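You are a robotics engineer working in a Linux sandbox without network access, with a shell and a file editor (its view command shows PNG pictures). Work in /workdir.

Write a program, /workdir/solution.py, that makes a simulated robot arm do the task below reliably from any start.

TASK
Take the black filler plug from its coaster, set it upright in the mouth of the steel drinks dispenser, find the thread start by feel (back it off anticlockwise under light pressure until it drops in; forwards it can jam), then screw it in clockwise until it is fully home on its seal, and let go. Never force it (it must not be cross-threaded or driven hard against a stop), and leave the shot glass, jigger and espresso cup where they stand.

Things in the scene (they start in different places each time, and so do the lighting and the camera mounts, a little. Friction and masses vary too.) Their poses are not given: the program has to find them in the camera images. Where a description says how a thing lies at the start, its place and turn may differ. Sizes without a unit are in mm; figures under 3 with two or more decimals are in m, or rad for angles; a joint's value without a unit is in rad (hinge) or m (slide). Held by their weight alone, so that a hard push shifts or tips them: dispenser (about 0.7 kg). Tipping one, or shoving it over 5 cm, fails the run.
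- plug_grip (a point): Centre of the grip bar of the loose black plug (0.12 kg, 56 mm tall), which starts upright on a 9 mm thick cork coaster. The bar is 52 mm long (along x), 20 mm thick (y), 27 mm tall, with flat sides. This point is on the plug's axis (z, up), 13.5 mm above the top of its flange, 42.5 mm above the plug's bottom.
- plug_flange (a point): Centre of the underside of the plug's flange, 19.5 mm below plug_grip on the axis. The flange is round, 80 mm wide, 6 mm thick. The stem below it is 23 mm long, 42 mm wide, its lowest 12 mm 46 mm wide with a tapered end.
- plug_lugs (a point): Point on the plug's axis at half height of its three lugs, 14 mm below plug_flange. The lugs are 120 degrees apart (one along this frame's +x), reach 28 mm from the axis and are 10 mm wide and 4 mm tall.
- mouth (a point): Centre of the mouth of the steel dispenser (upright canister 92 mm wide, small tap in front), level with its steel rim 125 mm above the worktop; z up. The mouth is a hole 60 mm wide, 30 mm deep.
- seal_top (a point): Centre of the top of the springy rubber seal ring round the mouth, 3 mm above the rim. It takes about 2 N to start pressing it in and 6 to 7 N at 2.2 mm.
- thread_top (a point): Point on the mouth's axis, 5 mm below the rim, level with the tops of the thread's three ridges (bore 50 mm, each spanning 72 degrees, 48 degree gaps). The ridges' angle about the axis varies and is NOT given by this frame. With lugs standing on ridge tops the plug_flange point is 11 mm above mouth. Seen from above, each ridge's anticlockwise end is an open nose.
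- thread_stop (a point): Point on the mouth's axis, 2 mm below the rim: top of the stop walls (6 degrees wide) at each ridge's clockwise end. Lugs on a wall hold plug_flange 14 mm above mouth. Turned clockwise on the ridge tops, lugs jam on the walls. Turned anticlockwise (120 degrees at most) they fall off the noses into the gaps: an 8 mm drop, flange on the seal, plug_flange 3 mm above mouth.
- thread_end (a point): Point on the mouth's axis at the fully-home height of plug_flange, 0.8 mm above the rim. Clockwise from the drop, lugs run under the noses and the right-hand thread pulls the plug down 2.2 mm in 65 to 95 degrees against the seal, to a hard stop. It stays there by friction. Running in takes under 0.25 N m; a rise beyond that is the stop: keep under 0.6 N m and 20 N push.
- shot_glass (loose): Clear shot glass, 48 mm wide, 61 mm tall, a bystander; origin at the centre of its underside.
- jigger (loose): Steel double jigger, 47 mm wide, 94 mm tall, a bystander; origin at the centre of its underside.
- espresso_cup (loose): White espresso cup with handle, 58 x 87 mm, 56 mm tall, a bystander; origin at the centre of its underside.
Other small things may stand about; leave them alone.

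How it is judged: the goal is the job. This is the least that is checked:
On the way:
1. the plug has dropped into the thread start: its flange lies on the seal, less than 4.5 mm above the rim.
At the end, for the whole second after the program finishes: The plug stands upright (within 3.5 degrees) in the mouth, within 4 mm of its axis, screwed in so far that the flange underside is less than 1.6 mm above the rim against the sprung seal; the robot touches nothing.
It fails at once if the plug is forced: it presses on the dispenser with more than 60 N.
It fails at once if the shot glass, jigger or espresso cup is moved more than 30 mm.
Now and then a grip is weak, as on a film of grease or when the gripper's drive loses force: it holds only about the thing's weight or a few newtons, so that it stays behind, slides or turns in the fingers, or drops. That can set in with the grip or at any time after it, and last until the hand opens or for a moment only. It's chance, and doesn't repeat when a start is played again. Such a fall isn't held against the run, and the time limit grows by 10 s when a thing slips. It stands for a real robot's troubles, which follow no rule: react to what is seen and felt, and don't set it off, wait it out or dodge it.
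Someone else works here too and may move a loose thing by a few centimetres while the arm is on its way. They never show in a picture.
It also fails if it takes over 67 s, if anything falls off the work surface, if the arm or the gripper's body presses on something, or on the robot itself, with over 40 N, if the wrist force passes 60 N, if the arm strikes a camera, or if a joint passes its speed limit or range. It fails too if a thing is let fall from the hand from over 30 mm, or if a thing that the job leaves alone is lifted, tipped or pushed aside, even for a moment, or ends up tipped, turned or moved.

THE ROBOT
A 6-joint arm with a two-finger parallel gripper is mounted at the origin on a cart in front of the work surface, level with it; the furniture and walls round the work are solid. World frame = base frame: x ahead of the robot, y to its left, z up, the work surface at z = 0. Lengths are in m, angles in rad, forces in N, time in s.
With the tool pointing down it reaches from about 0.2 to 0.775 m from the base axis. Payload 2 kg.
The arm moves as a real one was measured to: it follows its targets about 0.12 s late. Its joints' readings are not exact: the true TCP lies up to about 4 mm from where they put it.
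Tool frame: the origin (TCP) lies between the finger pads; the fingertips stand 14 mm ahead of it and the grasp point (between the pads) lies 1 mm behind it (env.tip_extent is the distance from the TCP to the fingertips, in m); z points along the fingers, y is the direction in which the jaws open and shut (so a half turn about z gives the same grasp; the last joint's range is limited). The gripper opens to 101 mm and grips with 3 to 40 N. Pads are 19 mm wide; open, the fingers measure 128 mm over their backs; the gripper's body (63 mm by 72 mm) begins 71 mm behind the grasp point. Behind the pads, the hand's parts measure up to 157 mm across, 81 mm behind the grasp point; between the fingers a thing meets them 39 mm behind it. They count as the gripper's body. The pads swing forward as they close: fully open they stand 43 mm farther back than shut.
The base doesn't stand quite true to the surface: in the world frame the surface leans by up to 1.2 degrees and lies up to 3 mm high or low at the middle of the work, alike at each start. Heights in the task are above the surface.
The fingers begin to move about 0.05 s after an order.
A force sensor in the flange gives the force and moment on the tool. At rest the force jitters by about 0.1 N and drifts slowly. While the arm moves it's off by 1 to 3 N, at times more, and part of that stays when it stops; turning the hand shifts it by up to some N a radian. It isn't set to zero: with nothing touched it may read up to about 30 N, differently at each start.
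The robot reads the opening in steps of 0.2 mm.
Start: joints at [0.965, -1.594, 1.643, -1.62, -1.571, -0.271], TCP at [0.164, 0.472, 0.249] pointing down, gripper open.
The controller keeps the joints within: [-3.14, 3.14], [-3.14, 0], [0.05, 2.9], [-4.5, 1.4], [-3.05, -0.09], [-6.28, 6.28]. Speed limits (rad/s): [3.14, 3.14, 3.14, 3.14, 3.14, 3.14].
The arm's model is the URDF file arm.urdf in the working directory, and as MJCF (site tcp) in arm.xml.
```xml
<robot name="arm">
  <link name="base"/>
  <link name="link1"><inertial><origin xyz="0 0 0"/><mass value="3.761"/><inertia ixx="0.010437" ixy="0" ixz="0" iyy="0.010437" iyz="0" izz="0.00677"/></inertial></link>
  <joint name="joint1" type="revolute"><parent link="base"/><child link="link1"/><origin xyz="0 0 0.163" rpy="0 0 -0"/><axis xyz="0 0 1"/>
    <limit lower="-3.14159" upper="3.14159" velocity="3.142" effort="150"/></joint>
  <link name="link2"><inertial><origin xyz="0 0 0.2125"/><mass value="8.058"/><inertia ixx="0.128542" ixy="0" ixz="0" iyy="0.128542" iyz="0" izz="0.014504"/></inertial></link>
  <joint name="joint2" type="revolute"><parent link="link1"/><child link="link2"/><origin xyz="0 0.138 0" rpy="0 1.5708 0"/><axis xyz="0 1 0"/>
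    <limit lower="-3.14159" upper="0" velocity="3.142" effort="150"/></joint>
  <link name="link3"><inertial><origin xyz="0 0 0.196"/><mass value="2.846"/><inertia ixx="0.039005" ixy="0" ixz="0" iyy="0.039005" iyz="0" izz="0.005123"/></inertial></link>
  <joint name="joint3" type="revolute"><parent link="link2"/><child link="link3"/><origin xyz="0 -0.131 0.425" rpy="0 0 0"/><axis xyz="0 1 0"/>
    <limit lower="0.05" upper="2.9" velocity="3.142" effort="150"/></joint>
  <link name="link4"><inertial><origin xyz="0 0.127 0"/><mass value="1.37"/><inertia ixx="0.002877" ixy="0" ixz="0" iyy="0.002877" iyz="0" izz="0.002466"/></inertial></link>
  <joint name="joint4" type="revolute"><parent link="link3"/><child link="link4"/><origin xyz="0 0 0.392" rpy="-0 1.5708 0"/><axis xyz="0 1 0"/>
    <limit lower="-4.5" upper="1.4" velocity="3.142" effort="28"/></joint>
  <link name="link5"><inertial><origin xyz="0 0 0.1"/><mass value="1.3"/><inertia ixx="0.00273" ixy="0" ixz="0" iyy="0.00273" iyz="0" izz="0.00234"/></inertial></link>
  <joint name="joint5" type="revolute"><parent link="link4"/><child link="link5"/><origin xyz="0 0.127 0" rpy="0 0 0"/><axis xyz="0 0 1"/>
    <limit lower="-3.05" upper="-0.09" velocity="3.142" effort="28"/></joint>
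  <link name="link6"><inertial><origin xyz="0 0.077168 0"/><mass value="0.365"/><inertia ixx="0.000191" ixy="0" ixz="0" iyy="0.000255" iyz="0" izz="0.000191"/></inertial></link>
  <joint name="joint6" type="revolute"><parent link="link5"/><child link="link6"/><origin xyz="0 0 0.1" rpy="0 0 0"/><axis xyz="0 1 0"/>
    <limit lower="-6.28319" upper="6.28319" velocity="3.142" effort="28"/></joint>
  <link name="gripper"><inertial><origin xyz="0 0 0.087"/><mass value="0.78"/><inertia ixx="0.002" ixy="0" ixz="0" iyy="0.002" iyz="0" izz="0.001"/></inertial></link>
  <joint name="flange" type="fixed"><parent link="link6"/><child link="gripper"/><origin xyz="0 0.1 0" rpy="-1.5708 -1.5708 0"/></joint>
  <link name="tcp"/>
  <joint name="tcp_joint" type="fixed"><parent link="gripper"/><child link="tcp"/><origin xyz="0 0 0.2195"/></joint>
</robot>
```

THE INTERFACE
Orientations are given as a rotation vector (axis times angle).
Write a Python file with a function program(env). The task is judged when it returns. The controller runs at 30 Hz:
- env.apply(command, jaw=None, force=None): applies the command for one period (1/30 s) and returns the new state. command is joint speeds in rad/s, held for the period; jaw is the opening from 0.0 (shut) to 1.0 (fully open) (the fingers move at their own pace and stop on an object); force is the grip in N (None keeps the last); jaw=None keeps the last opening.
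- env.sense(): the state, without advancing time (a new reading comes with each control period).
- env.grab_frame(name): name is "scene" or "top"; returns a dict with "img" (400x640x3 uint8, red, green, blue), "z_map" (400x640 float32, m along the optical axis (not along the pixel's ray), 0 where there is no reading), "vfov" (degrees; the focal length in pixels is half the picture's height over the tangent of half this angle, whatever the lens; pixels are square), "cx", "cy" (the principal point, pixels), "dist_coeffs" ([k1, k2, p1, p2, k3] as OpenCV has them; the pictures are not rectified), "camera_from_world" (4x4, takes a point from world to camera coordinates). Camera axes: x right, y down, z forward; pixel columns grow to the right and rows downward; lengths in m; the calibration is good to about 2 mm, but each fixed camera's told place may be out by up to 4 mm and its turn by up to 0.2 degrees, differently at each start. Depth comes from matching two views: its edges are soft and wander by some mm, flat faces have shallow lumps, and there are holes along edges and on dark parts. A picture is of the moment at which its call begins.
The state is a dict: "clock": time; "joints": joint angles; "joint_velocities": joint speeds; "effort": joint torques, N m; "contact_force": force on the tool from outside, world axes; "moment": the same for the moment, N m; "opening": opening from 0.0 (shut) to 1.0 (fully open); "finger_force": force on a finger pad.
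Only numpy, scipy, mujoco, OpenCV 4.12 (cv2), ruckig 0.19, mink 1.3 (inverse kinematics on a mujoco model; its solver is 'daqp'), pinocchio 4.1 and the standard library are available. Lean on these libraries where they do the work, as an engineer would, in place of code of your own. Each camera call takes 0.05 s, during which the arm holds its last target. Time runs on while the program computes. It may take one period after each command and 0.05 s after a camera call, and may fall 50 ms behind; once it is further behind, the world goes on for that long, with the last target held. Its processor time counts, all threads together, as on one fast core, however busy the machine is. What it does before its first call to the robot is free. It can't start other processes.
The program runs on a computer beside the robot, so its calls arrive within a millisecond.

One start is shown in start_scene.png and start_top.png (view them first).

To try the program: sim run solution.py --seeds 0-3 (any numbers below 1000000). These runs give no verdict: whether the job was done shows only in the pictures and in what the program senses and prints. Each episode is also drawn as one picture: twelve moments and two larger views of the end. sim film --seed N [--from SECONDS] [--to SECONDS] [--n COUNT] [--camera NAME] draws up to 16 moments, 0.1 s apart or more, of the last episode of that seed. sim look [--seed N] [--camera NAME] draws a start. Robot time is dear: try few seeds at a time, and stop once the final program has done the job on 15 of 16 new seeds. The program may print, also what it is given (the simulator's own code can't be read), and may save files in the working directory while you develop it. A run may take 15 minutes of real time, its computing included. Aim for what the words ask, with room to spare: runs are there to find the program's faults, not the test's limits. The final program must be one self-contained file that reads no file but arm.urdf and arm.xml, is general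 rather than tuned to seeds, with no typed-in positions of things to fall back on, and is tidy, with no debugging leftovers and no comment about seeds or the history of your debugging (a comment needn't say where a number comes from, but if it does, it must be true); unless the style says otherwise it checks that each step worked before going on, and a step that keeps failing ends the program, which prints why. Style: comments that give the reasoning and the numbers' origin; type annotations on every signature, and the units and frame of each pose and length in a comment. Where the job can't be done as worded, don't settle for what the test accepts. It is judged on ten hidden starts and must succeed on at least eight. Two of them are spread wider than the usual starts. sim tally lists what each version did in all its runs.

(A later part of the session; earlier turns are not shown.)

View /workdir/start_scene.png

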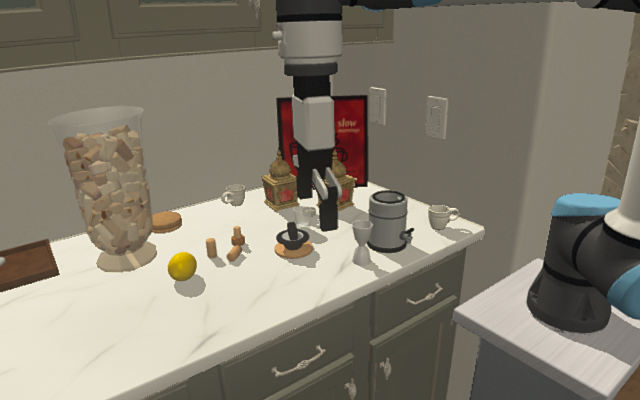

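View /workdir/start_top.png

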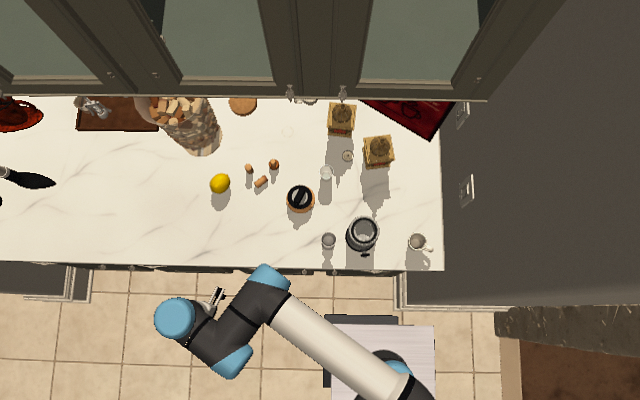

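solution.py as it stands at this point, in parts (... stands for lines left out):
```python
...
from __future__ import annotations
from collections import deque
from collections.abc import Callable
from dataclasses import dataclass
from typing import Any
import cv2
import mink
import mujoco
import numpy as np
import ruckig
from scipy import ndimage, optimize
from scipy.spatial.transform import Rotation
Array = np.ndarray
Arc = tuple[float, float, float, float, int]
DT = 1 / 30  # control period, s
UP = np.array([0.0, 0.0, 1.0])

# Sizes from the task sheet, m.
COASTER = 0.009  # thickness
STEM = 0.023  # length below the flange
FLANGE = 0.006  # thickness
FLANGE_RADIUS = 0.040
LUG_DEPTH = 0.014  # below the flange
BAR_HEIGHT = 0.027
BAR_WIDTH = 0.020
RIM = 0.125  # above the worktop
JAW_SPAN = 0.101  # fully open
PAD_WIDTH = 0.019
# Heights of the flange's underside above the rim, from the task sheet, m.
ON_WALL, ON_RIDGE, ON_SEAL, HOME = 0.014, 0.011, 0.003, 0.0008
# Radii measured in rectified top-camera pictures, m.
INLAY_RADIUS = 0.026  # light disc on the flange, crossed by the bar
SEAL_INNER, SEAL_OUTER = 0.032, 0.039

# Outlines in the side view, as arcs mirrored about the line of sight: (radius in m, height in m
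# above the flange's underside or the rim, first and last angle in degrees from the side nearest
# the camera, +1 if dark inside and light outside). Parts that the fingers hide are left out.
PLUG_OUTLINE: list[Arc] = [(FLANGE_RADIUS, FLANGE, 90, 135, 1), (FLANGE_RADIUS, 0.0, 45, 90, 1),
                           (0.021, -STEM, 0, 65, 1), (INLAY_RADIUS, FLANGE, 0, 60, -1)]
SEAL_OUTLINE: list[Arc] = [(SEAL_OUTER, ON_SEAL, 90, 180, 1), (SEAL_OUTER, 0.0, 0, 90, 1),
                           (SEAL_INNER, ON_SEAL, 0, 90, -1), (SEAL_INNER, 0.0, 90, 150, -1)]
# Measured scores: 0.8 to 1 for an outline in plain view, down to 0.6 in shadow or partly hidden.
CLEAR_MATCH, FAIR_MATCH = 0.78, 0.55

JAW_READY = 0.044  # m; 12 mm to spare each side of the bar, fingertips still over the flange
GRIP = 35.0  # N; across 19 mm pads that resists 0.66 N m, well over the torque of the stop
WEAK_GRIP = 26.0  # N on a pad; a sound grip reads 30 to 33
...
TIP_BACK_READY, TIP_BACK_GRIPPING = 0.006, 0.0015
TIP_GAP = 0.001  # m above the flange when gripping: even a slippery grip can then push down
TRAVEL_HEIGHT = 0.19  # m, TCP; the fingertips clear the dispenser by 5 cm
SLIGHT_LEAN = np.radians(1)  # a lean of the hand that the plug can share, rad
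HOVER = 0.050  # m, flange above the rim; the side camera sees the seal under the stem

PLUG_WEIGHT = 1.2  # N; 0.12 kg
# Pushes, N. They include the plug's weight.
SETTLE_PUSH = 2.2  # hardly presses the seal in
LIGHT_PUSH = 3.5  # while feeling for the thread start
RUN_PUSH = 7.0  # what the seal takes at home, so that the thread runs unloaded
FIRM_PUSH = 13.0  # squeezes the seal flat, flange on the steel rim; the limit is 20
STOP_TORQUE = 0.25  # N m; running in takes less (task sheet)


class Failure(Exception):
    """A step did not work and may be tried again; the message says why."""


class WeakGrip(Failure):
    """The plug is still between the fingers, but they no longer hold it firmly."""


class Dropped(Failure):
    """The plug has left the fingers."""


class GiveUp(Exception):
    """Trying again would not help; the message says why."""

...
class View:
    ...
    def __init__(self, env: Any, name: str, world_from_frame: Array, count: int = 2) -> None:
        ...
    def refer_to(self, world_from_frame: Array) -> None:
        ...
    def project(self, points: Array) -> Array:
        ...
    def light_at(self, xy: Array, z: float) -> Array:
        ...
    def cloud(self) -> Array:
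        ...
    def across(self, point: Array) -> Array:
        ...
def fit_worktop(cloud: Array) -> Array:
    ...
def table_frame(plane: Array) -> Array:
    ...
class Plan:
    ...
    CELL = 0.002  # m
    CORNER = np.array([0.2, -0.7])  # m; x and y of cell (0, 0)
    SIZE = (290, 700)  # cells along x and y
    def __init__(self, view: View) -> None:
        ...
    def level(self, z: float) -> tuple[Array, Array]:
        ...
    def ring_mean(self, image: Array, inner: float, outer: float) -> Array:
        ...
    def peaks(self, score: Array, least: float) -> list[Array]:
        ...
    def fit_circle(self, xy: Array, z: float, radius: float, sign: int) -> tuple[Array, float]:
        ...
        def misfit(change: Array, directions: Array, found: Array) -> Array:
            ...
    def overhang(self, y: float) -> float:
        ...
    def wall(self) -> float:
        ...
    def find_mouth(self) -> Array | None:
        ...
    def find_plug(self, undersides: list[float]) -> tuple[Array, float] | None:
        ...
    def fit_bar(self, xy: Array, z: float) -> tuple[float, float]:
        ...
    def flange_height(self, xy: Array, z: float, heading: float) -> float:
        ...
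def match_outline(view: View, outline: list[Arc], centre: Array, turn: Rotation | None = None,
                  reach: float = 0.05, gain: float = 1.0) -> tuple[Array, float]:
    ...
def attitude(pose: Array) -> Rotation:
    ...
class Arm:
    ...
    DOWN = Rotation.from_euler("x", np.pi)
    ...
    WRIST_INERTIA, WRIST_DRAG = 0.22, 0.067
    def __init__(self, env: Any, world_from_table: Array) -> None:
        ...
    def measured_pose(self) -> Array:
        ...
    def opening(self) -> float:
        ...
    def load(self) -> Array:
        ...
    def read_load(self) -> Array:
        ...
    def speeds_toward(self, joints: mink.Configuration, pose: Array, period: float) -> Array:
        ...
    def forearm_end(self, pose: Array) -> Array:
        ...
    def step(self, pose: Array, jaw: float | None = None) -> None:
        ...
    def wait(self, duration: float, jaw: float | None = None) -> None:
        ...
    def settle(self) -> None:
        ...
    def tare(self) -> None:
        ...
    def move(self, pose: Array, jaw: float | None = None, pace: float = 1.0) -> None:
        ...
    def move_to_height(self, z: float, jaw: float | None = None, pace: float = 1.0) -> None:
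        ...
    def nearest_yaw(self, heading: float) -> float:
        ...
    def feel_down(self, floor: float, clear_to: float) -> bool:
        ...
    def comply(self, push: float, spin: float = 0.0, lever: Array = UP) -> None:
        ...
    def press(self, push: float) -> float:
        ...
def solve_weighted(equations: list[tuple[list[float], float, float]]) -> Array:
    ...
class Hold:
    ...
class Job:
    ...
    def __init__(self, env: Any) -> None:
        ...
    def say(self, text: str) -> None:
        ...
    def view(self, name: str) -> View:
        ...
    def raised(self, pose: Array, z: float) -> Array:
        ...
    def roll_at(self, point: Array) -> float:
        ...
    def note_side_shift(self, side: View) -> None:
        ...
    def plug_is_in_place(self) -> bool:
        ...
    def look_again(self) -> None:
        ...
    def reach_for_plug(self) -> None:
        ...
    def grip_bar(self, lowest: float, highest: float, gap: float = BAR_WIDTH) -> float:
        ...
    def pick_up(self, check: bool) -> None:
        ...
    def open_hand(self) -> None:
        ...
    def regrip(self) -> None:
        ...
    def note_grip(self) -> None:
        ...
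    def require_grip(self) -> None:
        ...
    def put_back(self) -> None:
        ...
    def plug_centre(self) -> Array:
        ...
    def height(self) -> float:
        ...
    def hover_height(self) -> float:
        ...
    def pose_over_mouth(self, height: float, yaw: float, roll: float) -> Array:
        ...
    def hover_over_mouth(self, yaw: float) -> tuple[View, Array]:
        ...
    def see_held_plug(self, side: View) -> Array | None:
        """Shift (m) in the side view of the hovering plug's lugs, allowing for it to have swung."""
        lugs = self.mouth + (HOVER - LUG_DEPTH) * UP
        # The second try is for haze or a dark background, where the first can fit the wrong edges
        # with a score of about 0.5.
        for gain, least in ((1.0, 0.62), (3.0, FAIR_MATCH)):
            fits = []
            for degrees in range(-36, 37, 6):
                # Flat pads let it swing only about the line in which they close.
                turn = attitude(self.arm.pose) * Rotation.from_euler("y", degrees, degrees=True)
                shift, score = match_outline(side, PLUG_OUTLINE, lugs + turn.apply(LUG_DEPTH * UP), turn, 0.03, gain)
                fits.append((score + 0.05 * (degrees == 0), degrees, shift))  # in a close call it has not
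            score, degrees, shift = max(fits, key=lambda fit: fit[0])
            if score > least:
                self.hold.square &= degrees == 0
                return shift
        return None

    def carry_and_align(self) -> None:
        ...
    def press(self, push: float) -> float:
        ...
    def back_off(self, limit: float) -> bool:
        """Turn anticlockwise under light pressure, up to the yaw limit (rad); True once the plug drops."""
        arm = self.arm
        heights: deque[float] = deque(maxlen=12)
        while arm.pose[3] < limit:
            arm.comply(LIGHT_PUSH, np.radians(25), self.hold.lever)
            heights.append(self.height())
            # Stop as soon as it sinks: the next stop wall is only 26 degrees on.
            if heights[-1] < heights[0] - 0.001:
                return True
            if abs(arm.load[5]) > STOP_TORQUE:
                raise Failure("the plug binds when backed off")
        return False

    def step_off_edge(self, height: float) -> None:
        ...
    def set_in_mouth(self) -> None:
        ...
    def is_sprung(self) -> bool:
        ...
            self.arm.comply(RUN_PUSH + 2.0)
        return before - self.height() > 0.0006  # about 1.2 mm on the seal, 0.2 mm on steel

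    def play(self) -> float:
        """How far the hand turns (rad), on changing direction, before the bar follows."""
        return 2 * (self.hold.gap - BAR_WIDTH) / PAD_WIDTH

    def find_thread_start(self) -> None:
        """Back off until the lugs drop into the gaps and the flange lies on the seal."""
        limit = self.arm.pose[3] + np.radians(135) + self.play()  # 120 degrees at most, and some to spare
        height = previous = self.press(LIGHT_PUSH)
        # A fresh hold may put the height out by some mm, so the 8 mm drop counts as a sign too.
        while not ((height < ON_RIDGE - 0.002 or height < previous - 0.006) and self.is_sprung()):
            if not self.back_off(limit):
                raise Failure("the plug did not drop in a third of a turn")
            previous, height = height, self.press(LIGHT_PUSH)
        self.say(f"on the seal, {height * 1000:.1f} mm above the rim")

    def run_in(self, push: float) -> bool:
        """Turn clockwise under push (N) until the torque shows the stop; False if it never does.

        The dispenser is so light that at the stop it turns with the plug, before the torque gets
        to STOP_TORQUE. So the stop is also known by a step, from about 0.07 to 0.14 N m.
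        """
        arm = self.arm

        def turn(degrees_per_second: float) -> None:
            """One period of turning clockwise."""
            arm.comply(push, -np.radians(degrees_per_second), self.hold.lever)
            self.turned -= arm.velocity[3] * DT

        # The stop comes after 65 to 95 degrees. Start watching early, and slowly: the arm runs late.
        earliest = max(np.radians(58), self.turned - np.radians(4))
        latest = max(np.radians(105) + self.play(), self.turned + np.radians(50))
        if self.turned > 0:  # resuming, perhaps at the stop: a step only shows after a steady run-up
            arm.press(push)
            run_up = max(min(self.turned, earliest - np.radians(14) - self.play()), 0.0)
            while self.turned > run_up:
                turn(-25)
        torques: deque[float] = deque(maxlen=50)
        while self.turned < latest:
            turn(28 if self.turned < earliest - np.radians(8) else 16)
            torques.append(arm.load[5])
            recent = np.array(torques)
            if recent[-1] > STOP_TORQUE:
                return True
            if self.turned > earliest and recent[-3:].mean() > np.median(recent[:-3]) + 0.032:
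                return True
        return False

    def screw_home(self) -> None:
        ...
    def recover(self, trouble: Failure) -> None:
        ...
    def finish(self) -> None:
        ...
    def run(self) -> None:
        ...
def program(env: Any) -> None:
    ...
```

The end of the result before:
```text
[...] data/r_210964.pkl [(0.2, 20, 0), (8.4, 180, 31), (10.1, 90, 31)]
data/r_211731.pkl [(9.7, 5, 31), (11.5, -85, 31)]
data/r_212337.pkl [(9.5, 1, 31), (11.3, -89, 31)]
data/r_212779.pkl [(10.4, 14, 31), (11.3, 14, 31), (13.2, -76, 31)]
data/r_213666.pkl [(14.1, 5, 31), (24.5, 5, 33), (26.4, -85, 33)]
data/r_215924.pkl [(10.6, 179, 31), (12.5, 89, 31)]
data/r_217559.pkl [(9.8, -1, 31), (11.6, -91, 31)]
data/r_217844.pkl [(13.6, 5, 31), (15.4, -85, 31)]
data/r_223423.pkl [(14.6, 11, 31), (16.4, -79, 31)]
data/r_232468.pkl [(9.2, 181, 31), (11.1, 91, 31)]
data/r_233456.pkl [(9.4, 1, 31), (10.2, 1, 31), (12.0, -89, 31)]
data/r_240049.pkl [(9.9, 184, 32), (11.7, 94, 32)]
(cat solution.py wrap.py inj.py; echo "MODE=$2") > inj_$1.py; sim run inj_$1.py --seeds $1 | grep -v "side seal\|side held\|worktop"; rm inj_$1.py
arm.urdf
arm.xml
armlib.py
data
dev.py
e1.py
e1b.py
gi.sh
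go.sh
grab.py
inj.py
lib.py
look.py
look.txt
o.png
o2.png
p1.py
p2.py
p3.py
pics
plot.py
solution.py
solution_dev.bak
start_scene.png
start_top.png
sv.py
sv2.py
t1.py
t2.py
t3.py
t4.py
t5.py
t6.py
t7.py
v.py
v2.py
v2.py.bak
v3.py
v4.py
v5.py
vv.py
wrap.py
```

```bash
cd /workdir && cat inj.py; cat > sv3.py <<'EOF'
import pickle,sys,numpy as np,cv2
import solution as S
from scipy.spatial.transform import Rotation
np.set_printoptions(precision=2,suppress=True,linewidth=200)
class E:
    def __init__(s,f):s.f=dict(f)
    def grab_frame(s,n):return s.f
D=pickle.load(open('data/hover.pkl','rb'))
def run(outline,verbose=True):
  R=[]
  for fn,W,items in D:
    if len(items)<2:continue
    row=[]
    for t,f,pose,ff in items:
        v=S.View(E(f),'scene',W,1)
        lugs=np.array([*pose[:2],.125])+(S.HOVER-S.LUG_DEPTH)*S.UP
        sh,sc=S.match_outline(v,outline,lugs+S.LUG_DEPTH*S.UP,S.attitude(pose),.02,2.)
        lugs=lugs+sh@v.across(lugs)
        sg=np.sign(np.cos(pose[3]+np.pi/4*(1 if len(row) else -1)-np.arctan2(*(lugs-v.eye)[1::-1])))
        r=[]
        for deg in (-12,-6,-3,0,3,6,12):
            turn=S.attitude(pose)*Rotation.from_euler('y',deg*sg,degrees=True)
            r.append(S.match_outline(v,outline,lugs+turn.apply(S.LUG_DEPTH*S.UP),turn,.008,1)[1])
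        row.append(r)
    R.append(row)
    if verbose:print(fn[7:13],np.array(row[0]),np.array(row[1]))
  return np.array(R)
if __name__=='__main__':
    R=run(S.PLUG_OUTLINE);print(R.mean(0))
    m=R[...,1]-R[...,3];print('single',np.sort(m.ravel())[::-1][:12]);print('joint',np.sort(m.mean(1))[::-1][:12])
EOF
time python3 sv3.py
```

```text

_o2=program
def program(env):
    S=dict(t=None,done=False,job=None)
    class P:
        tip_extent=env.tip_extent
        def sense(s):return env.sense()
        def grab_frame(s,n):return env.grab_frame(n)
        def apply(s,c,jaw=None,force=None):
            t=env.sense()['clock']
            if S['t'] is not None and t>S['t'] and not S['done']:
                if jaw is not None and jaw>.3:S['done']=True
                elif MODE[0]=='drop':
                    if t<S['t']+.25:jaw=.23
                    else:jaw=0;S['done']=True
                elif MODE[0]=='weak':force=3
                elif MODE[0]=='slide':
                    jaw=.205 if t<S['t']+MODE[3] else 0
            return env.apply(c,jaw=jaw,force=force)
    def hook(name):
        f=getattr(Job,name)
        def g(self,*a,**k):
            if S['t'] is None:
                S['t']=env.sense()['clock']+MODE[2];print('INJECT',MODE,S['t'])
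                if MODE[0]=='off':self.axis=self.axis+MODE[3]
                if MODE[0]=='plugoff':self.plug=(self.plug[0]+MODE[3],self.plug[1])
                if MODE[0]=='short':
                    while self.turned<np.radians(MODE[3]):
                        self.arm.comply(7,-.5,self.hold.lever);self.turned-=self.arm.velocity[3]*DT
                    return True
            return f(self,*a,**k)
        setattr(Job,name,g)
    hook(MODE[1])
    _o2(P())
141239 [0.65 0.66 0.64 0.67 0.59 0.48 0.52] [0.63 0.77 0.74 0.76 0.66 0.52 0.43]
160803 [0.7  0.77 0.83 0.88 0.84 0.74 0.49] [0.77 0.81 0.87 0.87 0.78 0.65 0.36]
169568 [0.67 0.71 0.77 0.79 0.71 0.54 0.44] [0.77 0.8  0.87 0.86 0.74 0.55 0.42]
172512 [0.82 0.84 0.82 0.89 0.84 0.69 0.37] [0.7  0.82 0.89 0.87 0.78 0.67 0.4 ]
173392 [0.77 0.84 0.9  0.91 0.86 0.77 0.5 ] [0.79 0.85 0.92 0.94 0.9  0.79 0.54]
176018 [0.73 0.85 0.86 0.89 0.87 0.71 0.44] [0.61 0.74 0.86 0.87 0.74 0.58 0.47]
179818 [0.79 0.8  0.81 0.81 0.75 0.63 0.43] [0.77 0.81 0.82 0.84 0.75 0.62 0.44]
181409 [0.56 0.59 0.61 0.65 0.6  0.52 0.39] [0.56 0.66 0.66 0.67 0.61 0.51 0.42]
181589 [0.79 0.82 0.82 0.81 0.67 0.47 0.49] [0.73 0.8  0.77 0.77 0.58 0.51 0.44]
182242 [0.66 0.54 0.51 0.51 0.53 0.55 0.42] [0.73 0.52 0.52 0.54 0.56 0.51 0.37]
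183760 [0.74 0.73 0.76 0.78 0.73 0.62 0.41] [0.7  0.81 0.86 0.87 0.82 0.68 0.43]
183973 [0.7  0.77 0.81 0.85 0.76 0.67 0.55] [0.81 0.86 0.78 0.75 0.7  0.62 0.57]
185040 [0.56 0.62 0.63 0.64 0.62 0.51 0.41] [0.5  0.59 0.67 0.66 0.6  0.49 0.43]
186098 [0.68 0.79 0.84 0.88 0.75 0.57 0.47] [0.8  0.85 0.86 0.85 0.72 0.59 0.5 ]
187146 [0.71 0.8  0.82 0.83 0.74 0.68 0.47] [0.71 0.8  0.84 0.82 0.72 0.65 0.56]
189313 [0.72 0.81 0.89 0.89 0.8  0.65 0.45] [0.82 0.78 0.88 0.91 0.81 0.68 0.49]
190425 [0.64 0.76 0.87 0.9  0.83 0.72 0.38] [0.8  0.86 0.91 0.89 0.81 0.7  0.45]
190966 [0.76 0.84 0.91 0.94 0.89 0.78 0.44] [0.78 0.84 0.91 0.93 0.88 0.72 0.45]
191660 [0.75 0.75 0.83 0.85 0.78 0.64 0.48] [0.71 0.78 0.86 0.89 0.85 0.74 0.4 ]
192716 [0.43 0.43 0.42 0.42 0.36 0.31 0.33] [0.36 0.35 0.36 0.38 0.34 0.25 0.22]
192762 [0.68 0.81 0.79 0.71 0.63 0.59 0.48] [0.8  0.85 0.82 0.74 0.66 0.65 0.52]
193119 [0.71 0.74 0.77 0.78 0.66 0.47 0.46] [0.8  0.84 0.83 0.8  0.68 0.5  0.51]
194090 [0.76 0.83 0.93 0.94 0.88 0.72 0.49] [0.74 0.83 0.93 0.94 0.88 0.74 0.47]
198871 [0.57 0.55 0.58 0.62 0.67 0.72 0.83] [0.6  0.67 0.69 0.71 0.68 0.63 0.81]
202199 [0.6  0.65 0.72 0.75 0.74 0.62 0.45] [0.58 0.67 0.75 0.75 0.69 0.59 0.46]
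205323 [0.68 0.63 0.67 0.73 0.71 0.59 0.44] [0.74 0.75 0.72 0.71 0.58 0.35 0.45]
206742 [0.71 0.76 0.84 0.87 0.81 0.73 0.49] [0.79 0.82 0.89 0.9  0.82 0.68 0.4 ]
209231 [0.65 0.68 0.74 0.79 0.77 0.68 0.43] [0.7  0.74 0.81 0.82 0.75 0.63 0.34]
209971 [0.75 0.78 0.86 0.92 0.89 0.75 0.46] [0.77 0.84 0.9  0.94 0.85 0.69 0.4 ]
210498 [0.76 0.79 0.87 0.91 0.86 0.73 0.45] [0.74 0.8  0.91 0.92 0.88 0.74 0.39]
210964 [0.7  0.72 0.74 0.79 0.72 0.61 0.41] [0.63 0.67 0.77 0.8  0.77 0.64 0.41]
211731 [0.71 0.76 0.73 0.69 0.66 0.59 0.54] [0.75 0.83 0.75 0.69 0.62 0.48 0.57]
212337 [0.65 0.71 0.77 0.8  0.76 0.65 0.39] [0.69 0.73 0.79 0.78 0.71 0.59 0.34]
212779 [0.7  0.79 0.86 0.92 0.88 0.75 0.51] [0.68 0.86 0.95 0.91 0.83 0.71 0.55]
213666 [0.77 0.79 0.77 0.76 0.65 0.51 0.48] [0.66 0.78 0.83 0.8  0.68 0.55 0.44]
215924 [0.71 0.8  0.89 0.92 0.88 0.78 0.5 ] [0.66 0.7  0.76 0.78 0.76 0.66 0.4 ]
217559 [0.79 0.85 0.92 0.93 0.87 0.75 0.47] [0.8  0.87 0.94 0.92 0.85 0.72 0.46]
217844 [0.55 0.62 0.67 0.69 0.65 0.53 0.53] [0.53 0.57 0.64 0.68 0.64 0.57 0.54]
223423 [0.63 0.64 0.62 0.67 0.64 0.57 0.41] [0.67 0.72 0.69 0.68 0.64 0.53 0.38]
232468 [0.7  0.75 0.83 0.85 0.8  0.68 0.4 ] [0.73 0.79 0.85 0.86 0.81 0.71 0.46]
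233456 [0.76 0.79 0.83 0.83 0.75 0.63 0.44] [0.78 0.83 0.88 0.89 0.82 0.71 0.5 ]
240049 [0.5  0.54 0.58 0.6  0.56 0.46 0.33] [0.55 0.58 0.57 0.57 0.52 0.45 0.31]
[[0.69 0.73 0.77 0.79 0.74 0.63 0.46]
 [0.7  0.76 0.8  0.8  0.73 0.61 0.45]]
single [0.14 0.11 0.1  0.1  0.07 0.04 0.04 0.04 0.04 0.03 0.03 0.01]
joint [ 0.11  0.1   0.02  0.01  0.01  0.01  0.01  0.   -0.   -0.01 -0.02 -0.02]

real	0m5.242s
user	0m5.643s
sys	0m0.156s
```

```bash
cd /workdir && cat > sv4.py <<'EOF'
from sv3 import *
V=[]
for fn,W,items in D:
    if len(items)<2 or fn[7:13] in('182242','198871'):continue
    for t,f,pose,ff in items:
        v=S.View(E(f),'scene',W,1)
        c=np.array([*pose[:2],.125+S.HOVER])
        sh,sc=S.match_outline(v,S.PLUG_OUTLINE,c,S.attitude(pose),.02,2.)
        V.append((v,c+sh@v.across(c),S.attitude(pose),fn[7:13]))
# mean rectified tile
T=[]
g=np.linspace(-.055,.055,221)
for v,c,a,k in V:
    ax=v.across(c);P=c+g[None,:,None]*ax[0]+g[:,None,None]*ax[1]
    px=v.project(P).astype('f4');T.append(cv2.remap(np.sqrt(v.light),px,None,cv2.INTER_CUBIC))
def tile(im,v,c):
    im=cv2.cvtColor(cv2.resize(np.clip((im-3)*22,0,255).astype('u1'),None,fx=2.5,fy=2.5),cv2.COLOR_GRAY2BGR)
    tw=v.eye-c;ax=v.across(c)
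    for r,z,a,b,s in S.PLUG_OUTLINE:
        for dg in np.r_[a:b+1:5,-b:1-a:5]:
            an=np.arctan2(tw[1],tw[0])+np.radians(dg);p=np.array([r*np.cos(an),r*np.sin(an),z])
            q=(ax@p+.055)/.0005*2.5+1;cv2.circle(im,(int(q[0]),int(q[1])),2,(0,0,255),-1)
    return im
ks=[k for *_,k in V]
ims=[tile(np.mean(T,0),*V[10][:2])]+[tile(T[i],*V[i][:2]) for i in (ks.index('183973')+1,ks.index('192762'),ks.index('211731')+1,ks.index('173392'),ks.index('190966'))]
cv2.imwrite('o.png',np.vstack([np.hstack(ims[:3]),np.hstack(ims[3:])]))
EOF
python3 sv4.py
```

View /workdir/o.png

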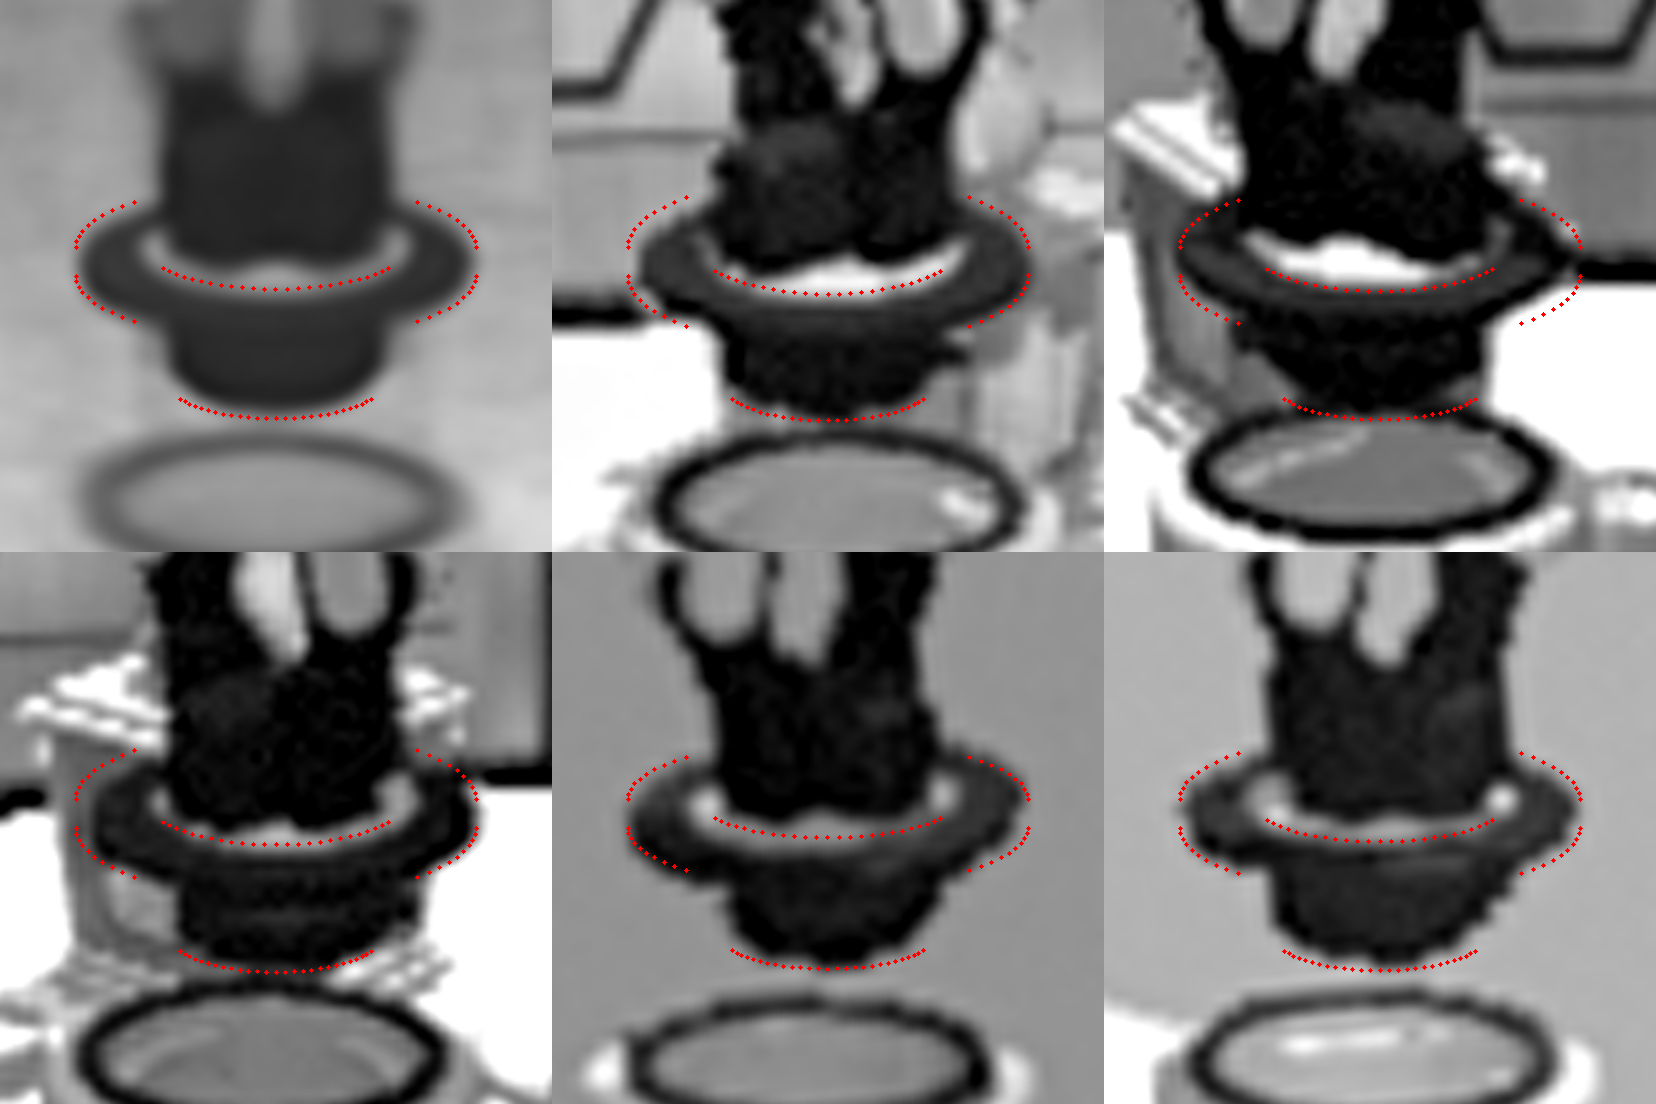

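```bash
cd /workdir && cat > sv5.py <<'EOF'
from sv3 import *
V=[]
for fn,W,items in D:
    if len(items)<2 or fn[7:13] in('182242','198871'):continue
    for t,f,pose,ff in items:
        v=S.View(E(f),'scene',W,1)
        c=np.array([*pose[:2],.125+S.HOVER])
        sh,sc=S.match_outline(v,S.PLUG_OUTLINE,c,S.attitude(pose),.02,2.)
        V.append((v,c+sh@v.across(c),S.attitude(pose),fn[7:13]))
def O(f,s,i,e=65):return [(f,.006,90,135,1),(f,0.,45,90,1),(s,-.023,0,e,1),(i,.006,0,60,-1)]
for p in [(.04,.021,.026),(.039,.021,.026),(.038,.021,.026),(.039,.019,.026),(.039,.018,.026),(.039,.017,.026),(.039,.016,.026),(.039,.018,.027),(.039,.018,.028),(.038,.018,.027),(.038,.017,.028)]:
    r=[S.match_outline(v,O(*p),c,a,.006,1) for v,c,a,k in V]
    sh=np.array([x[0] for x in r])*1e3;R=run(O(*p),False)
    m=(np.maximum(R[...,1],R[...,5])-R[...,3])
    print(p,'score',round(np.mean([x[1] for x in r]),3),'shift',sh.mean(0),sh.std(0),R.mean((0,1)),np.sort(m.ravel())[::-1][:7])
EOF
python3 sv5.py
```

```text
(0.04, 0.021, 0.026) score 0.805 shift [-0.05 -0.11] [0.5 0.3] [0.69 0.74 0.78 0.8  0.73 0.62 0.45] [0.14 0.11 0.11 0.1  0.1  0.07 0.04]
(0.039, 0.021, 0.026) score 0.823 shift [-0.02 -0.12] [0.48 0.33] [0.71 0.77 0.81 0.81 0.74 0.63 0.47] [0.1  0.1  0.09 0.08 0.07 0.05 0.04]
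(0.038, 0.021, 0.026) score 0.828 shift [-0.03 -0.11] [0.59 0.33] [0.72 0.78 0.83 0.82 0.74 0.62 0.49] [0.11 0.1  0.08 0.06 0.05 0.04 0.04]
(0.039, 0.019, 0.026) score 0.866 shift [-0.13  0.25] [0.57 0.36] [0.73 0.79 0.85 0.85 0.8  0.67 0.49] [0.09 0.07 0.06 0.05 0.04 0.03 0.03]
(0.039, 0.018, 0.026) score 0.876 shift [-0.17  0.42] [0.63 0.38] [0.73 0.79 0.85 0.86 0.82 0.69 0.5 ] [0.12 0.07 0.05 0.03 0.02 0.02 0.01]
(0.039, 0.017, 0.026) score 0.882 shift [-0.17  0.52] [0.73 0.42] [0.72 0.79 0.85 0.87 0.83 0.71 0.51] [ 0.13  0.07  0.05  0.03  0.    0.   -0.  ]
(0.039, 0.016, 0.026) score 0.884 shift [-0.2   0.66] [0.76 0.46] [0.71 0.79 0.85 0.87 0.83 0.72 0.53] [ 0.15  0.07  0.07  0.02  0.01 -0.01 -0.02]
(0.039, 0.018, 0.027) score 0.884 shift [-0.17  0.21] [0.71 0.4 ] [0.73 0.79 0.85 0.87 0.83 0.72 0.51] [0.14 0.08 0.06 0.03 0.01 0.   0.  ]
(0.039, 0.018, 0.028) score 0.888 shift [-0.16 -0.01] [0.76 0.44] [0.72 0.79 0.85 0.87 0.85 0.74 0.52] [ 0.17  0.12  0.06  0.02  0.   -0.   -0.01]
(0.038, 0.018, 0.027) score 0.889 shift [-0.11  0.21] [0.94 0.42] [0.73 0.81 0.87 0.88 0.83 0.71 0.53] [0.11 0.06 0.05 0.04 0.04 0.02 0.01]
(0.038, 0.017, 0.028) score 0.894 shift [-0.16  0.12] [0.99 0.46] [0.72 0.8  0.86 0.88 0.85 0.75 0.56] [ 0.16  0.1   0.07  0.06  0.02 -0.01 -0.02]
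```

```bash
cd /workdir && cat > cp.py <<'EOF'
import pickle,glob,os,numpy as np
np.set_printoptions(precision=1,suppress=True)
for fn in sorted(glob.glob('data/r_*.pkl'),key=os.path.getmtime):
    d=pickle.load(open(fn,'rb'));L=d['log']
    if len(L)<100 or len(L[0]['x'])!=6 or 'h' not in L[0]:continue
    g=lambda k:np.array([l[k] for l in L]);x=g('x');W=g('load');T=g('clock');tag=g('tag');h=g('h')
    w=np.degrees(np.r_[0,np.diff(x[:,3])])*30
    b=abs(w-25)<.5
    m=[np.median(W[i-9:i,5]) for i in range(10,len(L)) if b[i-9:i].all() and tag[i].startswith(('landed','took','strad','lined'))]
    s=[i for i in range(1,len(L)) if tag[i].startswith('on the seal') and tag[i]!=tag[i-1]]
    o=''
    for i in s:
        l=W[i-5:i].mean(0);M=l[3:]-np.cross([0,0,-.020],l[:3])
        o+=' F %.1f cop %s h %.1f'%(l[2],np.array([-M[1],M[0]])/l[2]*1e3,h[i]*1e3)
    print(fn[7:13],'roll %.1f'%np.degrees(x[-1,5]),'backoff',('%.3f %.3f'%(np.median(m),min(m))) if m else '-',o)
EOF
python3 cp.py
```

```text
210964 roll 0.0 backoff - 
205323 roll -0.0 backoff - 
210498 roll -0.0 backoff - 
160803 roll 0.0 backoff -0.034 -0.147  F 3.0 cop [ 36.4 -14.5] h 1.9
211731 roll -0.0 backoff -0.032 -0.038  F 2.8 cop [37.6 30.5] h 2.3
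181409 roll 0.0 backoff -0.010 -0.026  F 3.2 cop [ 8.5 38.2] h 2.9
232468 roll -0.0 backoff -  F 3.2 cop [ 25.6 -16.3] h 2.9
176018 roll -0.0 backoff -0.020 -0.024  F 3.0 cop [21.2 29.7] h 2.4
233456 roll -0.0 backoff -0.018 -0.026  F 3.4 cop [ 0.9 17. ] h 2.0
191660 roll 0.0 backoff -  F 3.3 cop [28.6 11.2] h 2.5
182305 roll -0.0 backoff - 
213666 roll 0.0 backoff -0.017 -0.026  F 3.4 cop [ 8.6 20.8] h 2.1
202199 roll 0.0 backoff -0.047 -0.063  F 2.7 cop [27.2 12.1] h 2.7
179818 roll -0.0 backoff -0.029 -0.037  F 3.3 cop [  8.3 -27.6] h 2.6
187146 roll 0.0 backoff -  F 3.1 cop [24.3 19.8] h 3.3
209971 roll 0.0 backoff -0.023 -0.025  F 3.4 cop [27.7 -8.7] h 1.7
199591 roll -0.0 backoff - 
222242 roll 0.0 backoff - 
186098 roll -0.0 backoff -  F 3.2 cop [-2.3 29.4] h 3.3
185040 roll 0.0 backoff -0.030 -0.031  F 3.1 cop [33.8 10.1] h 2.7
183760 roll -0.0 backoff -  F 3.3 cop [14.2 -9.6] h 2.5
206742 roll 0.0 backoff -0.008 -0.016  F 3.1 cop [11.2 31.2] h 2.1
172512 roll -0.0 backoff -0.023 -0.030  F 3.1 cop [28.6 29.8] h 2.6
189313 roll -0.0 backoff -0.026 -0.030  F 3.0 cop [-3.  35.9] h 3.2
217844 roll 0.0 backoff -0.018 -0.029  F 3.1 cop [27.4 28.1] h 3.0
190425 roll -0.0 backoff -0.035 -0.049  F 3.5 cop [0.9 5.8] h 1.9
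190966 roll 0.0 backoff -  F 3.4 cop [14.9 20.7] h 1.5
223423 roll 0.0 backoff -0.017 -0.025  F 3.1 cop [ 4.2 35.8] h 2.5
181589 roll -0.0 backoff -0.023 -0.035  F 5.3 cop [-12.8 -30.6] h 0.9
212779 roll -0.0 backoff -0.016 -0.022  F 5.0 cop [21.7 21.8] h 2.0
217559 roll -9.0 backoff -0.020 -0.026  F 4.9 cop [ 6.4 22.4] h 2.4
173392 roll -6.3 backoff -0.037 -0.066  F 5.1 cop [ 1.5 23. ] h -0.9
193119 roll 0.0 backoff -  F 5.1 cop [18.1 27.3] h 1.7
215924 roll -0.6 backoff -0.029 -0.038  F 5.1 cop [19.5 30.9] h 0.7
192762 roll 0.0 backoff -0.038 -0.050  F 4.9 cop [0.9 9.4] h 0.2
240049 roll 0.0 backoff -0.023 -0.030  F 5.1 cop [32.8 -4.4] h 1.2
209231 roll -0.0 backoff -  F 5.3 cop [17.2  8.4] h 1.4
141239 roll -0.0 backoff -0.019 -0.030  F 5.0 cop [16.7 26.5] h 1.4
194090 roll -0.0 backoff -0.003 -0.003  F 5.3 cop [5.  7.5] h 0.8
212337 roll 0.0 backoff -0.028 -0.074  F 5.1 cop [10.6 23.6] h 1.3
182242 roll 0.0 backoff -0.023 -0.028  F 4.9 cop [6.3 7.5] h 0.1
198871 roll -0.0 backoff -0.027 -0.038  F 4.9 cop [ 4.6 12.3] h 0.1
221987 roll 0.0 backoff - 
152007 roll -0.0 backoff - 
189518 roll 0.0 backoff - 
192716 roll -0.0 backoff -0.029 -0.037  F 5.4 cop [ 0.3 10.6] h 0.9
169568 roll 0.0 backoff -  F 5.1 cop [15.4 26.7] h 1.0
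183973 roll -0.0 backoff -0.024 -0.041  F 5.3 cop [14.6 -7.5] h 0.9
```

```bash
cd /workdir && cp solution.py sol_v1.bak && python3 - <<'EOF'
s=open('solution.py').read()
def r(a,b):
    global s
    assert s.count(a)==1,a
    s=s.replace(a,b)
r('''FLANGE_RADIUS = 0.040
''','')
r('''PLUG_OUTLINE: list[Arc] = [(FLANGE_RADIUS, FLANGE, 90, 135, 1), (FLANGE_RADIUS, 0.0, 45, 90, 1),
                           (0.021, -STEM, 0, 65, 1), (INLAY_RADIUS, FLANGE, 0, 60, -1)]
''','''# The plug's radii are fitted to side pictures, in which light parts bleed into dark ones by 1 mm.
PLUG_OUTLINE: list[Arc] = [(0.039, FLANGE, 90, 135, 1), (0.039, 0.0, 45, 90, 1),  # flange
                           (0.018, -STEM, 0, 65, 1), (0.027, FLANGE, 0, 60, -1)]  # stem's tapered end, inlay
''')
r('''STOP_TORQUE = 0.25  # N m; running in takes less (task sheet)
''','''STOP_TORQUE = 0.25  # N m; running in takes less (task sheet)
BIND_TORQUE = 0.085  # N m; backing off measured up to 0.075, and about 0.1 turns the whole dispenser
''')
r('''class Dropped(Failure):''','''class Binding(Failure):
    """The plug resists being backed off."""


class Dropped(Failure):''')
r('''        lugs = self.mouth + (HOVER - LUG_DEPTH) * UP
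''','''        lugs = self.mouth + (HOVER - LUG_DEPTH) * UP
        # Clutter behind an upright plug can make a slight swing score about 0.1 better, so a swing
        # must win by more than that unless the grip has been felt to weaken.
        head_start = 0.12 if self.hold.firm else 0.05
''')
r('''fits.append((score + 0.05 * (degrees == 0), degrees, shift))  # in a close call it has not
            score, degrees, shift = max(fits, key=lambda fit: fit[0])
''','''fits.append((score + head_start * (degrees == 0), score, degrees, shift))
            _, score, degrees, shift = max(fits, key=lambda fit: fit[0])
''')
r('''        heights: deque[float] = deque(maxlen=12)
        while arm.pose[3] < limit:
''','''        heights: deque[float] = deque(maxlen=12)
        torques = deque([0.0] * 9, maxlen=9)
        while arm.pose[3] < limit:
''')
r('''            if abs(arm.load[5]) > STOP_TORQUE:
                raise Failure("the plug binds when backed off")
''','''            torques.append(-arm.load[5])
            if torques[-1] > STOP_TORQUE or np.median(torques) > BIND_TORQUE:
                raise Binding("the plug binds when backed off")
''')
r('''    def find_thread_start(self) -> None:
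        """Back off until''','''    def back_off_to_seal(self) -> None:
        """Back off until''')
r('''    def run_in(self''','''    def find_thread_start(self) -> None:
        """Get the flange onto the seal, freeing the plug once if it sits askew."""
        try:
            self.back_off_to_seal()
        except Binding as trouble:
            # A lug that hangs low has met a stop wall. The lugs have 26 degrees of play in the
            # gaps; halfway back all three are clear, and the plug falls level when it is let go.
            self.say(f"{trouble}: letting it settle")
            middle = self.arm.pose[3] - np.radians(13) - self.play()
            while self.arm.pose[3] > middle:
                self.arm.comply(LIGHT_PUSH, -np.radians(25), self.hold.lever)
            self.regrip()
            self.arm.watch = self.require_grip
            self.back_off_to_seal()

    def run_in(self''')
open('solution.py','w').write(s)
EOF
grep -n FLANGE_RADIUS solution.py; awk 'length>120{print FILENAME": "FNR}' solution.py
cat > sv6.py <<'EOF'
from sv3 import *
import importlib.machinery,importlib.util,sys,types,glob
ld=importlib.machinery.SourceFileLoader('old','sol_v1.bak');old=importlib.util.module_from_spec(importlib.util.spec_from_loader('old',ld));sys.modules['old']=old;ld.exec_module(old)
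NS=types.SimpleNamespace
for fn,W,items in D:
    if len(items)<2:continue
    o=[]
    for M in(old,S):
      for t,f,pose,ff in items:
        j=NS(mouth=np.array([*pose[:2],.125]),arm=NS(pose=pose),hold=NS(firm=True,square=True))
        sh=M.Job.see_held_plug(j,M.View(E(f),'scene',W,1));o.append((None if sh is None else sh*1e3,j.hold.square))
    d=[abs(o[i][0]-o[i+2][0]).max() if o[i][0] is not None and o[i+2][0] is not None else 99 for i in(0,1)]
    if max(d)>1.1 or not all(x[1] for x in o):print(fn[7:13],o)
# resting plug against the mouth
print('rest')
for fn in glob.glob('data/r_*.pkl'):
    d=pickle.load(open(fn,'rb'));F=d['frames']
    if d['W'] is None or len(F)<3 or F[2][1]!='scene' or F[0][1]!='top':continue
    f=dict(F[0][2]);f['z_map']=f['z_map'].astype('f4');P=S.Plan(S.View(E(f),'top',d['W'],1));p=P.find_plug([.032]);m=P.find_mouth()
    if p is None or m is None:continue
    v=S.View(E(F[2][2]),'scene',d['W'],1);ms,mc=S.match_outline(S.View(E(F[1][2]),'scene',d['W'],1),S.SEAL_OUTLINE,m,reach=.016)
    if mc<.78:ms,mc=S.match_outline(v,S.SEAL_OUTLINE,m,reach=.016)
    a=S.match_outline(v,old.PLUG_OUTLINE,p[0],reach=.016);b=S.match_outline(v,S.PLUG_OUTLINE,p[0],reach=.016)
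    print(fn[7:13],round(mc,2),(a[0]-ms)*1e3,round(a[1],2),(b[0]-ms)*1e3,round(b[1],2))
EOF
python3 sv6.py
```

```text
182242 [(array([-5.8, -4.4]), False), (array([ 0.8, -1.4]), False), (array([-2.6,  0.4]), False), (array([-0.4,  0.6]), False)]
183973 [(array([7.4, 2.8]), True), (array([4.8, 0.8]), False), (array([6.6, 3.2]), True), (array([2. , 3.2]), True)]
192716 [(array([ 1.6, -1.8]), True), (array([ 3.4, -1.6]), True), (array([ 2. , -1.2]), True), (array([ 2.2, -1.4]), True)]
192762 [(array([2. , 2.8]), False), (array([-4.6,  2.8]), False), (array([3.4, 5. ]), True), (array([-5.8,  5. ]), True)]
198871 [(array([2. , 7.2]), False), (array([-9.6,  7.4]), False), (array([1.8, 7.6]), False), (array([-9.6,  7.6]), False)]
210964 [(array([6.2, 5. ]), True), (array([4.6, 5. ]), True), (array([7.4, 5.2]), True), (array([3.4, 5.2]), True)]
211731 [(array([-7.2, -5.2]), False), (array([ 3.2, -5.4]), False), (array([-5.2, -3.2]), True), (array([-0.4, -3.2]), True)]
212779 [(array([5.6, 6. ]), True), (array([-6.4,  6.2]), True), (array([5.2, 6.6]), True), (array([-7.6,  6.4]), True)]
213666 [(array([ 4.2, -0.8]), True), (array([ 1.8, -0.8]), True), (array([ 3. , -0.6]), True), (array([ 2. , -0.6]), True)]
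215924 [(array([7.2, 1.6]), True), (array([-0.8,  1.8]), True), (array([7.2, 1.8]), True), (array([1. , 2.2]), True)]
240049 [(array([-5.8,  0.2]), True), (array([-2.4,  0.2]), True), (array([-6.4,  0.6]), True), (array([-1.2,  0.4]), True)]
rest
212337 0.89 [-1.  -0.6] 0.76 [-0.8  0. ] 0.79
181409 0.89 [ 14.4 -17.6] 0.28 [ 1.4 -3.2] 0.39
194090 0.98 [ 0.  -0.2] 0.99 [-0.2  0. ] 1.0
141239 0.99 [-0.8  0.8] 0.6 [-2.2  0.8] 0.64
211731 0.98 [-0.6  0.2] 0.7 [ 0. -2.] 0.76
202199 0.92 [0.  0.4] 0.81 [0.  0.6] 0.85
190425 0.98 [ 0. -2.] 0.98 [ 0.2 -1.8] 1.0
182305 0.99 [-0.2 -1. ] 0.9 [-0.4 -0.6] 0.92
193119 0.99 [0.8 1.4] 0.98 [0.  1.6] 0.99
210964 0.94 [-2.  -0.4] 0.87 [-1.6  0.2] 0.9
191660 0.97 [-0.2  0. ] 0.95 [-0.4  0.4] 0.97
189313 0.98 [-3.4  1.4] 0.6 [-3.   1.8] 0.59
189518 0.87 [-1.2 -0.2] 0.84 [-1.4  0.4] 0.88
233456 0.96 [-0.2 -1.2] 0.94 [-0.4 -0.4] 0.94
169568 0.93 [9.4 2.8] 0.98 [9.4 3.2] 1.0
221987 0.21 [  7.8 -12. ] 0.95 [  7.8 -12. ] 0.98
192716 0.82 [-10.6   3.4] 0.97 [-9.8  3.6] 0.98
199591 0.98 [-1.4  0. ] 0.97 [-1.6  0.4] 0.99
182242 0.93 [ 0.4 -0.2] 0.91 [0.8 0.2] 0.94
206742 0.28 [3.4 9. ] 0.96 [3.2 9.4] 0.97
185040 0.86 [ 1.6 -0.2] 0.63 [-0.2  0.2] 0.67
173392 0.94 [-0.4 -0.2] 0.95 [-0.4  0.2] 0.99
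210498 0.98 [-0.6 -0.6] 0.97 [-0.6 -0. ] 0.99
215924 0.88 [-2.2 -0.6] 0.96 [-2.  -0.6] 0.98
198871 0.98 [-0.2  1.4] 0.97 [0.  1.6] 0.99
212779 0.99 [-1.2 -1.2] 0.95 [-2. -1.] 0.98
217844 0.43 [-1.6 -2.6] 0.86 [-1.8 -2. ] 0.89
183973 0.84 [-0.6 -0.2] 0.95 [-0.8  0.2] 0.99
181589 0.99 [-0.6  1.6] 0.97 [-0.6  1.8] 0.99
223423 0.91 [15.4 -5.4] 0.83 [15.  -4.8] 0.86
152007 0.97 [ 0.2 -0.4] 0.94 [ 0.  -0.2] 0.97
160803 0.94 [-1.  -1.2] 0.89 [-1.  -0.8] 0.93
217559 0.97 [-1.2 -0.6] 0.99 [-1.  -0.4] 0.99
176018 0.97 [-0.6 -0.2] 0.76 [-1.6 -0.6] 0.77
209231 0.89 [-0.2 -2. ] 0.78 [-0.2 -1.4] 0.79
213666 0.87 [ -1.8 -18. ] 0.37 [12.2 -2.4] 0.31
205323 0.81 [1.8 0. ] 0.95 [1.8 0.4] 0.98
186098 0.92 [1.4 0.4] 0.79 [2.2 0.4] 0.81
183760 0.94 [-0.6  0. ] 0.96 [-0.2  0.2] 0.98
190966 0.99 [-0.4 -1.2] 0.97 [-0.4 -1.2] 0.98
222242 0.93 [ 2.2 -0.4] 0.93 [1.8 0.2] 0.93
172512 0.95 [ 1.4 -1. ] 0.98 [ 1.2 -0.6] 1.0
192762 0.96 [-2.4 -1.4] 0.96 [-2.6 -1.2] 0.98
240049 0.79 [-0.4 -2. ] 0.82 [-0.2 -1.4] 0.84
209971 0.85 [ 0.8 -2.2] 0.95 [ 0.8 -2. ] 0.99
187146 0.98 [0.4 1.6] 0.94 [0.4 2. ] 0.98
232468 0.9 [-0.2  0. ] 0.85 [-0.2  0.2] 0.88
179818 0.98 [ 0. -1.] 0.97 [ 0.2 -0.8] 0.99
```

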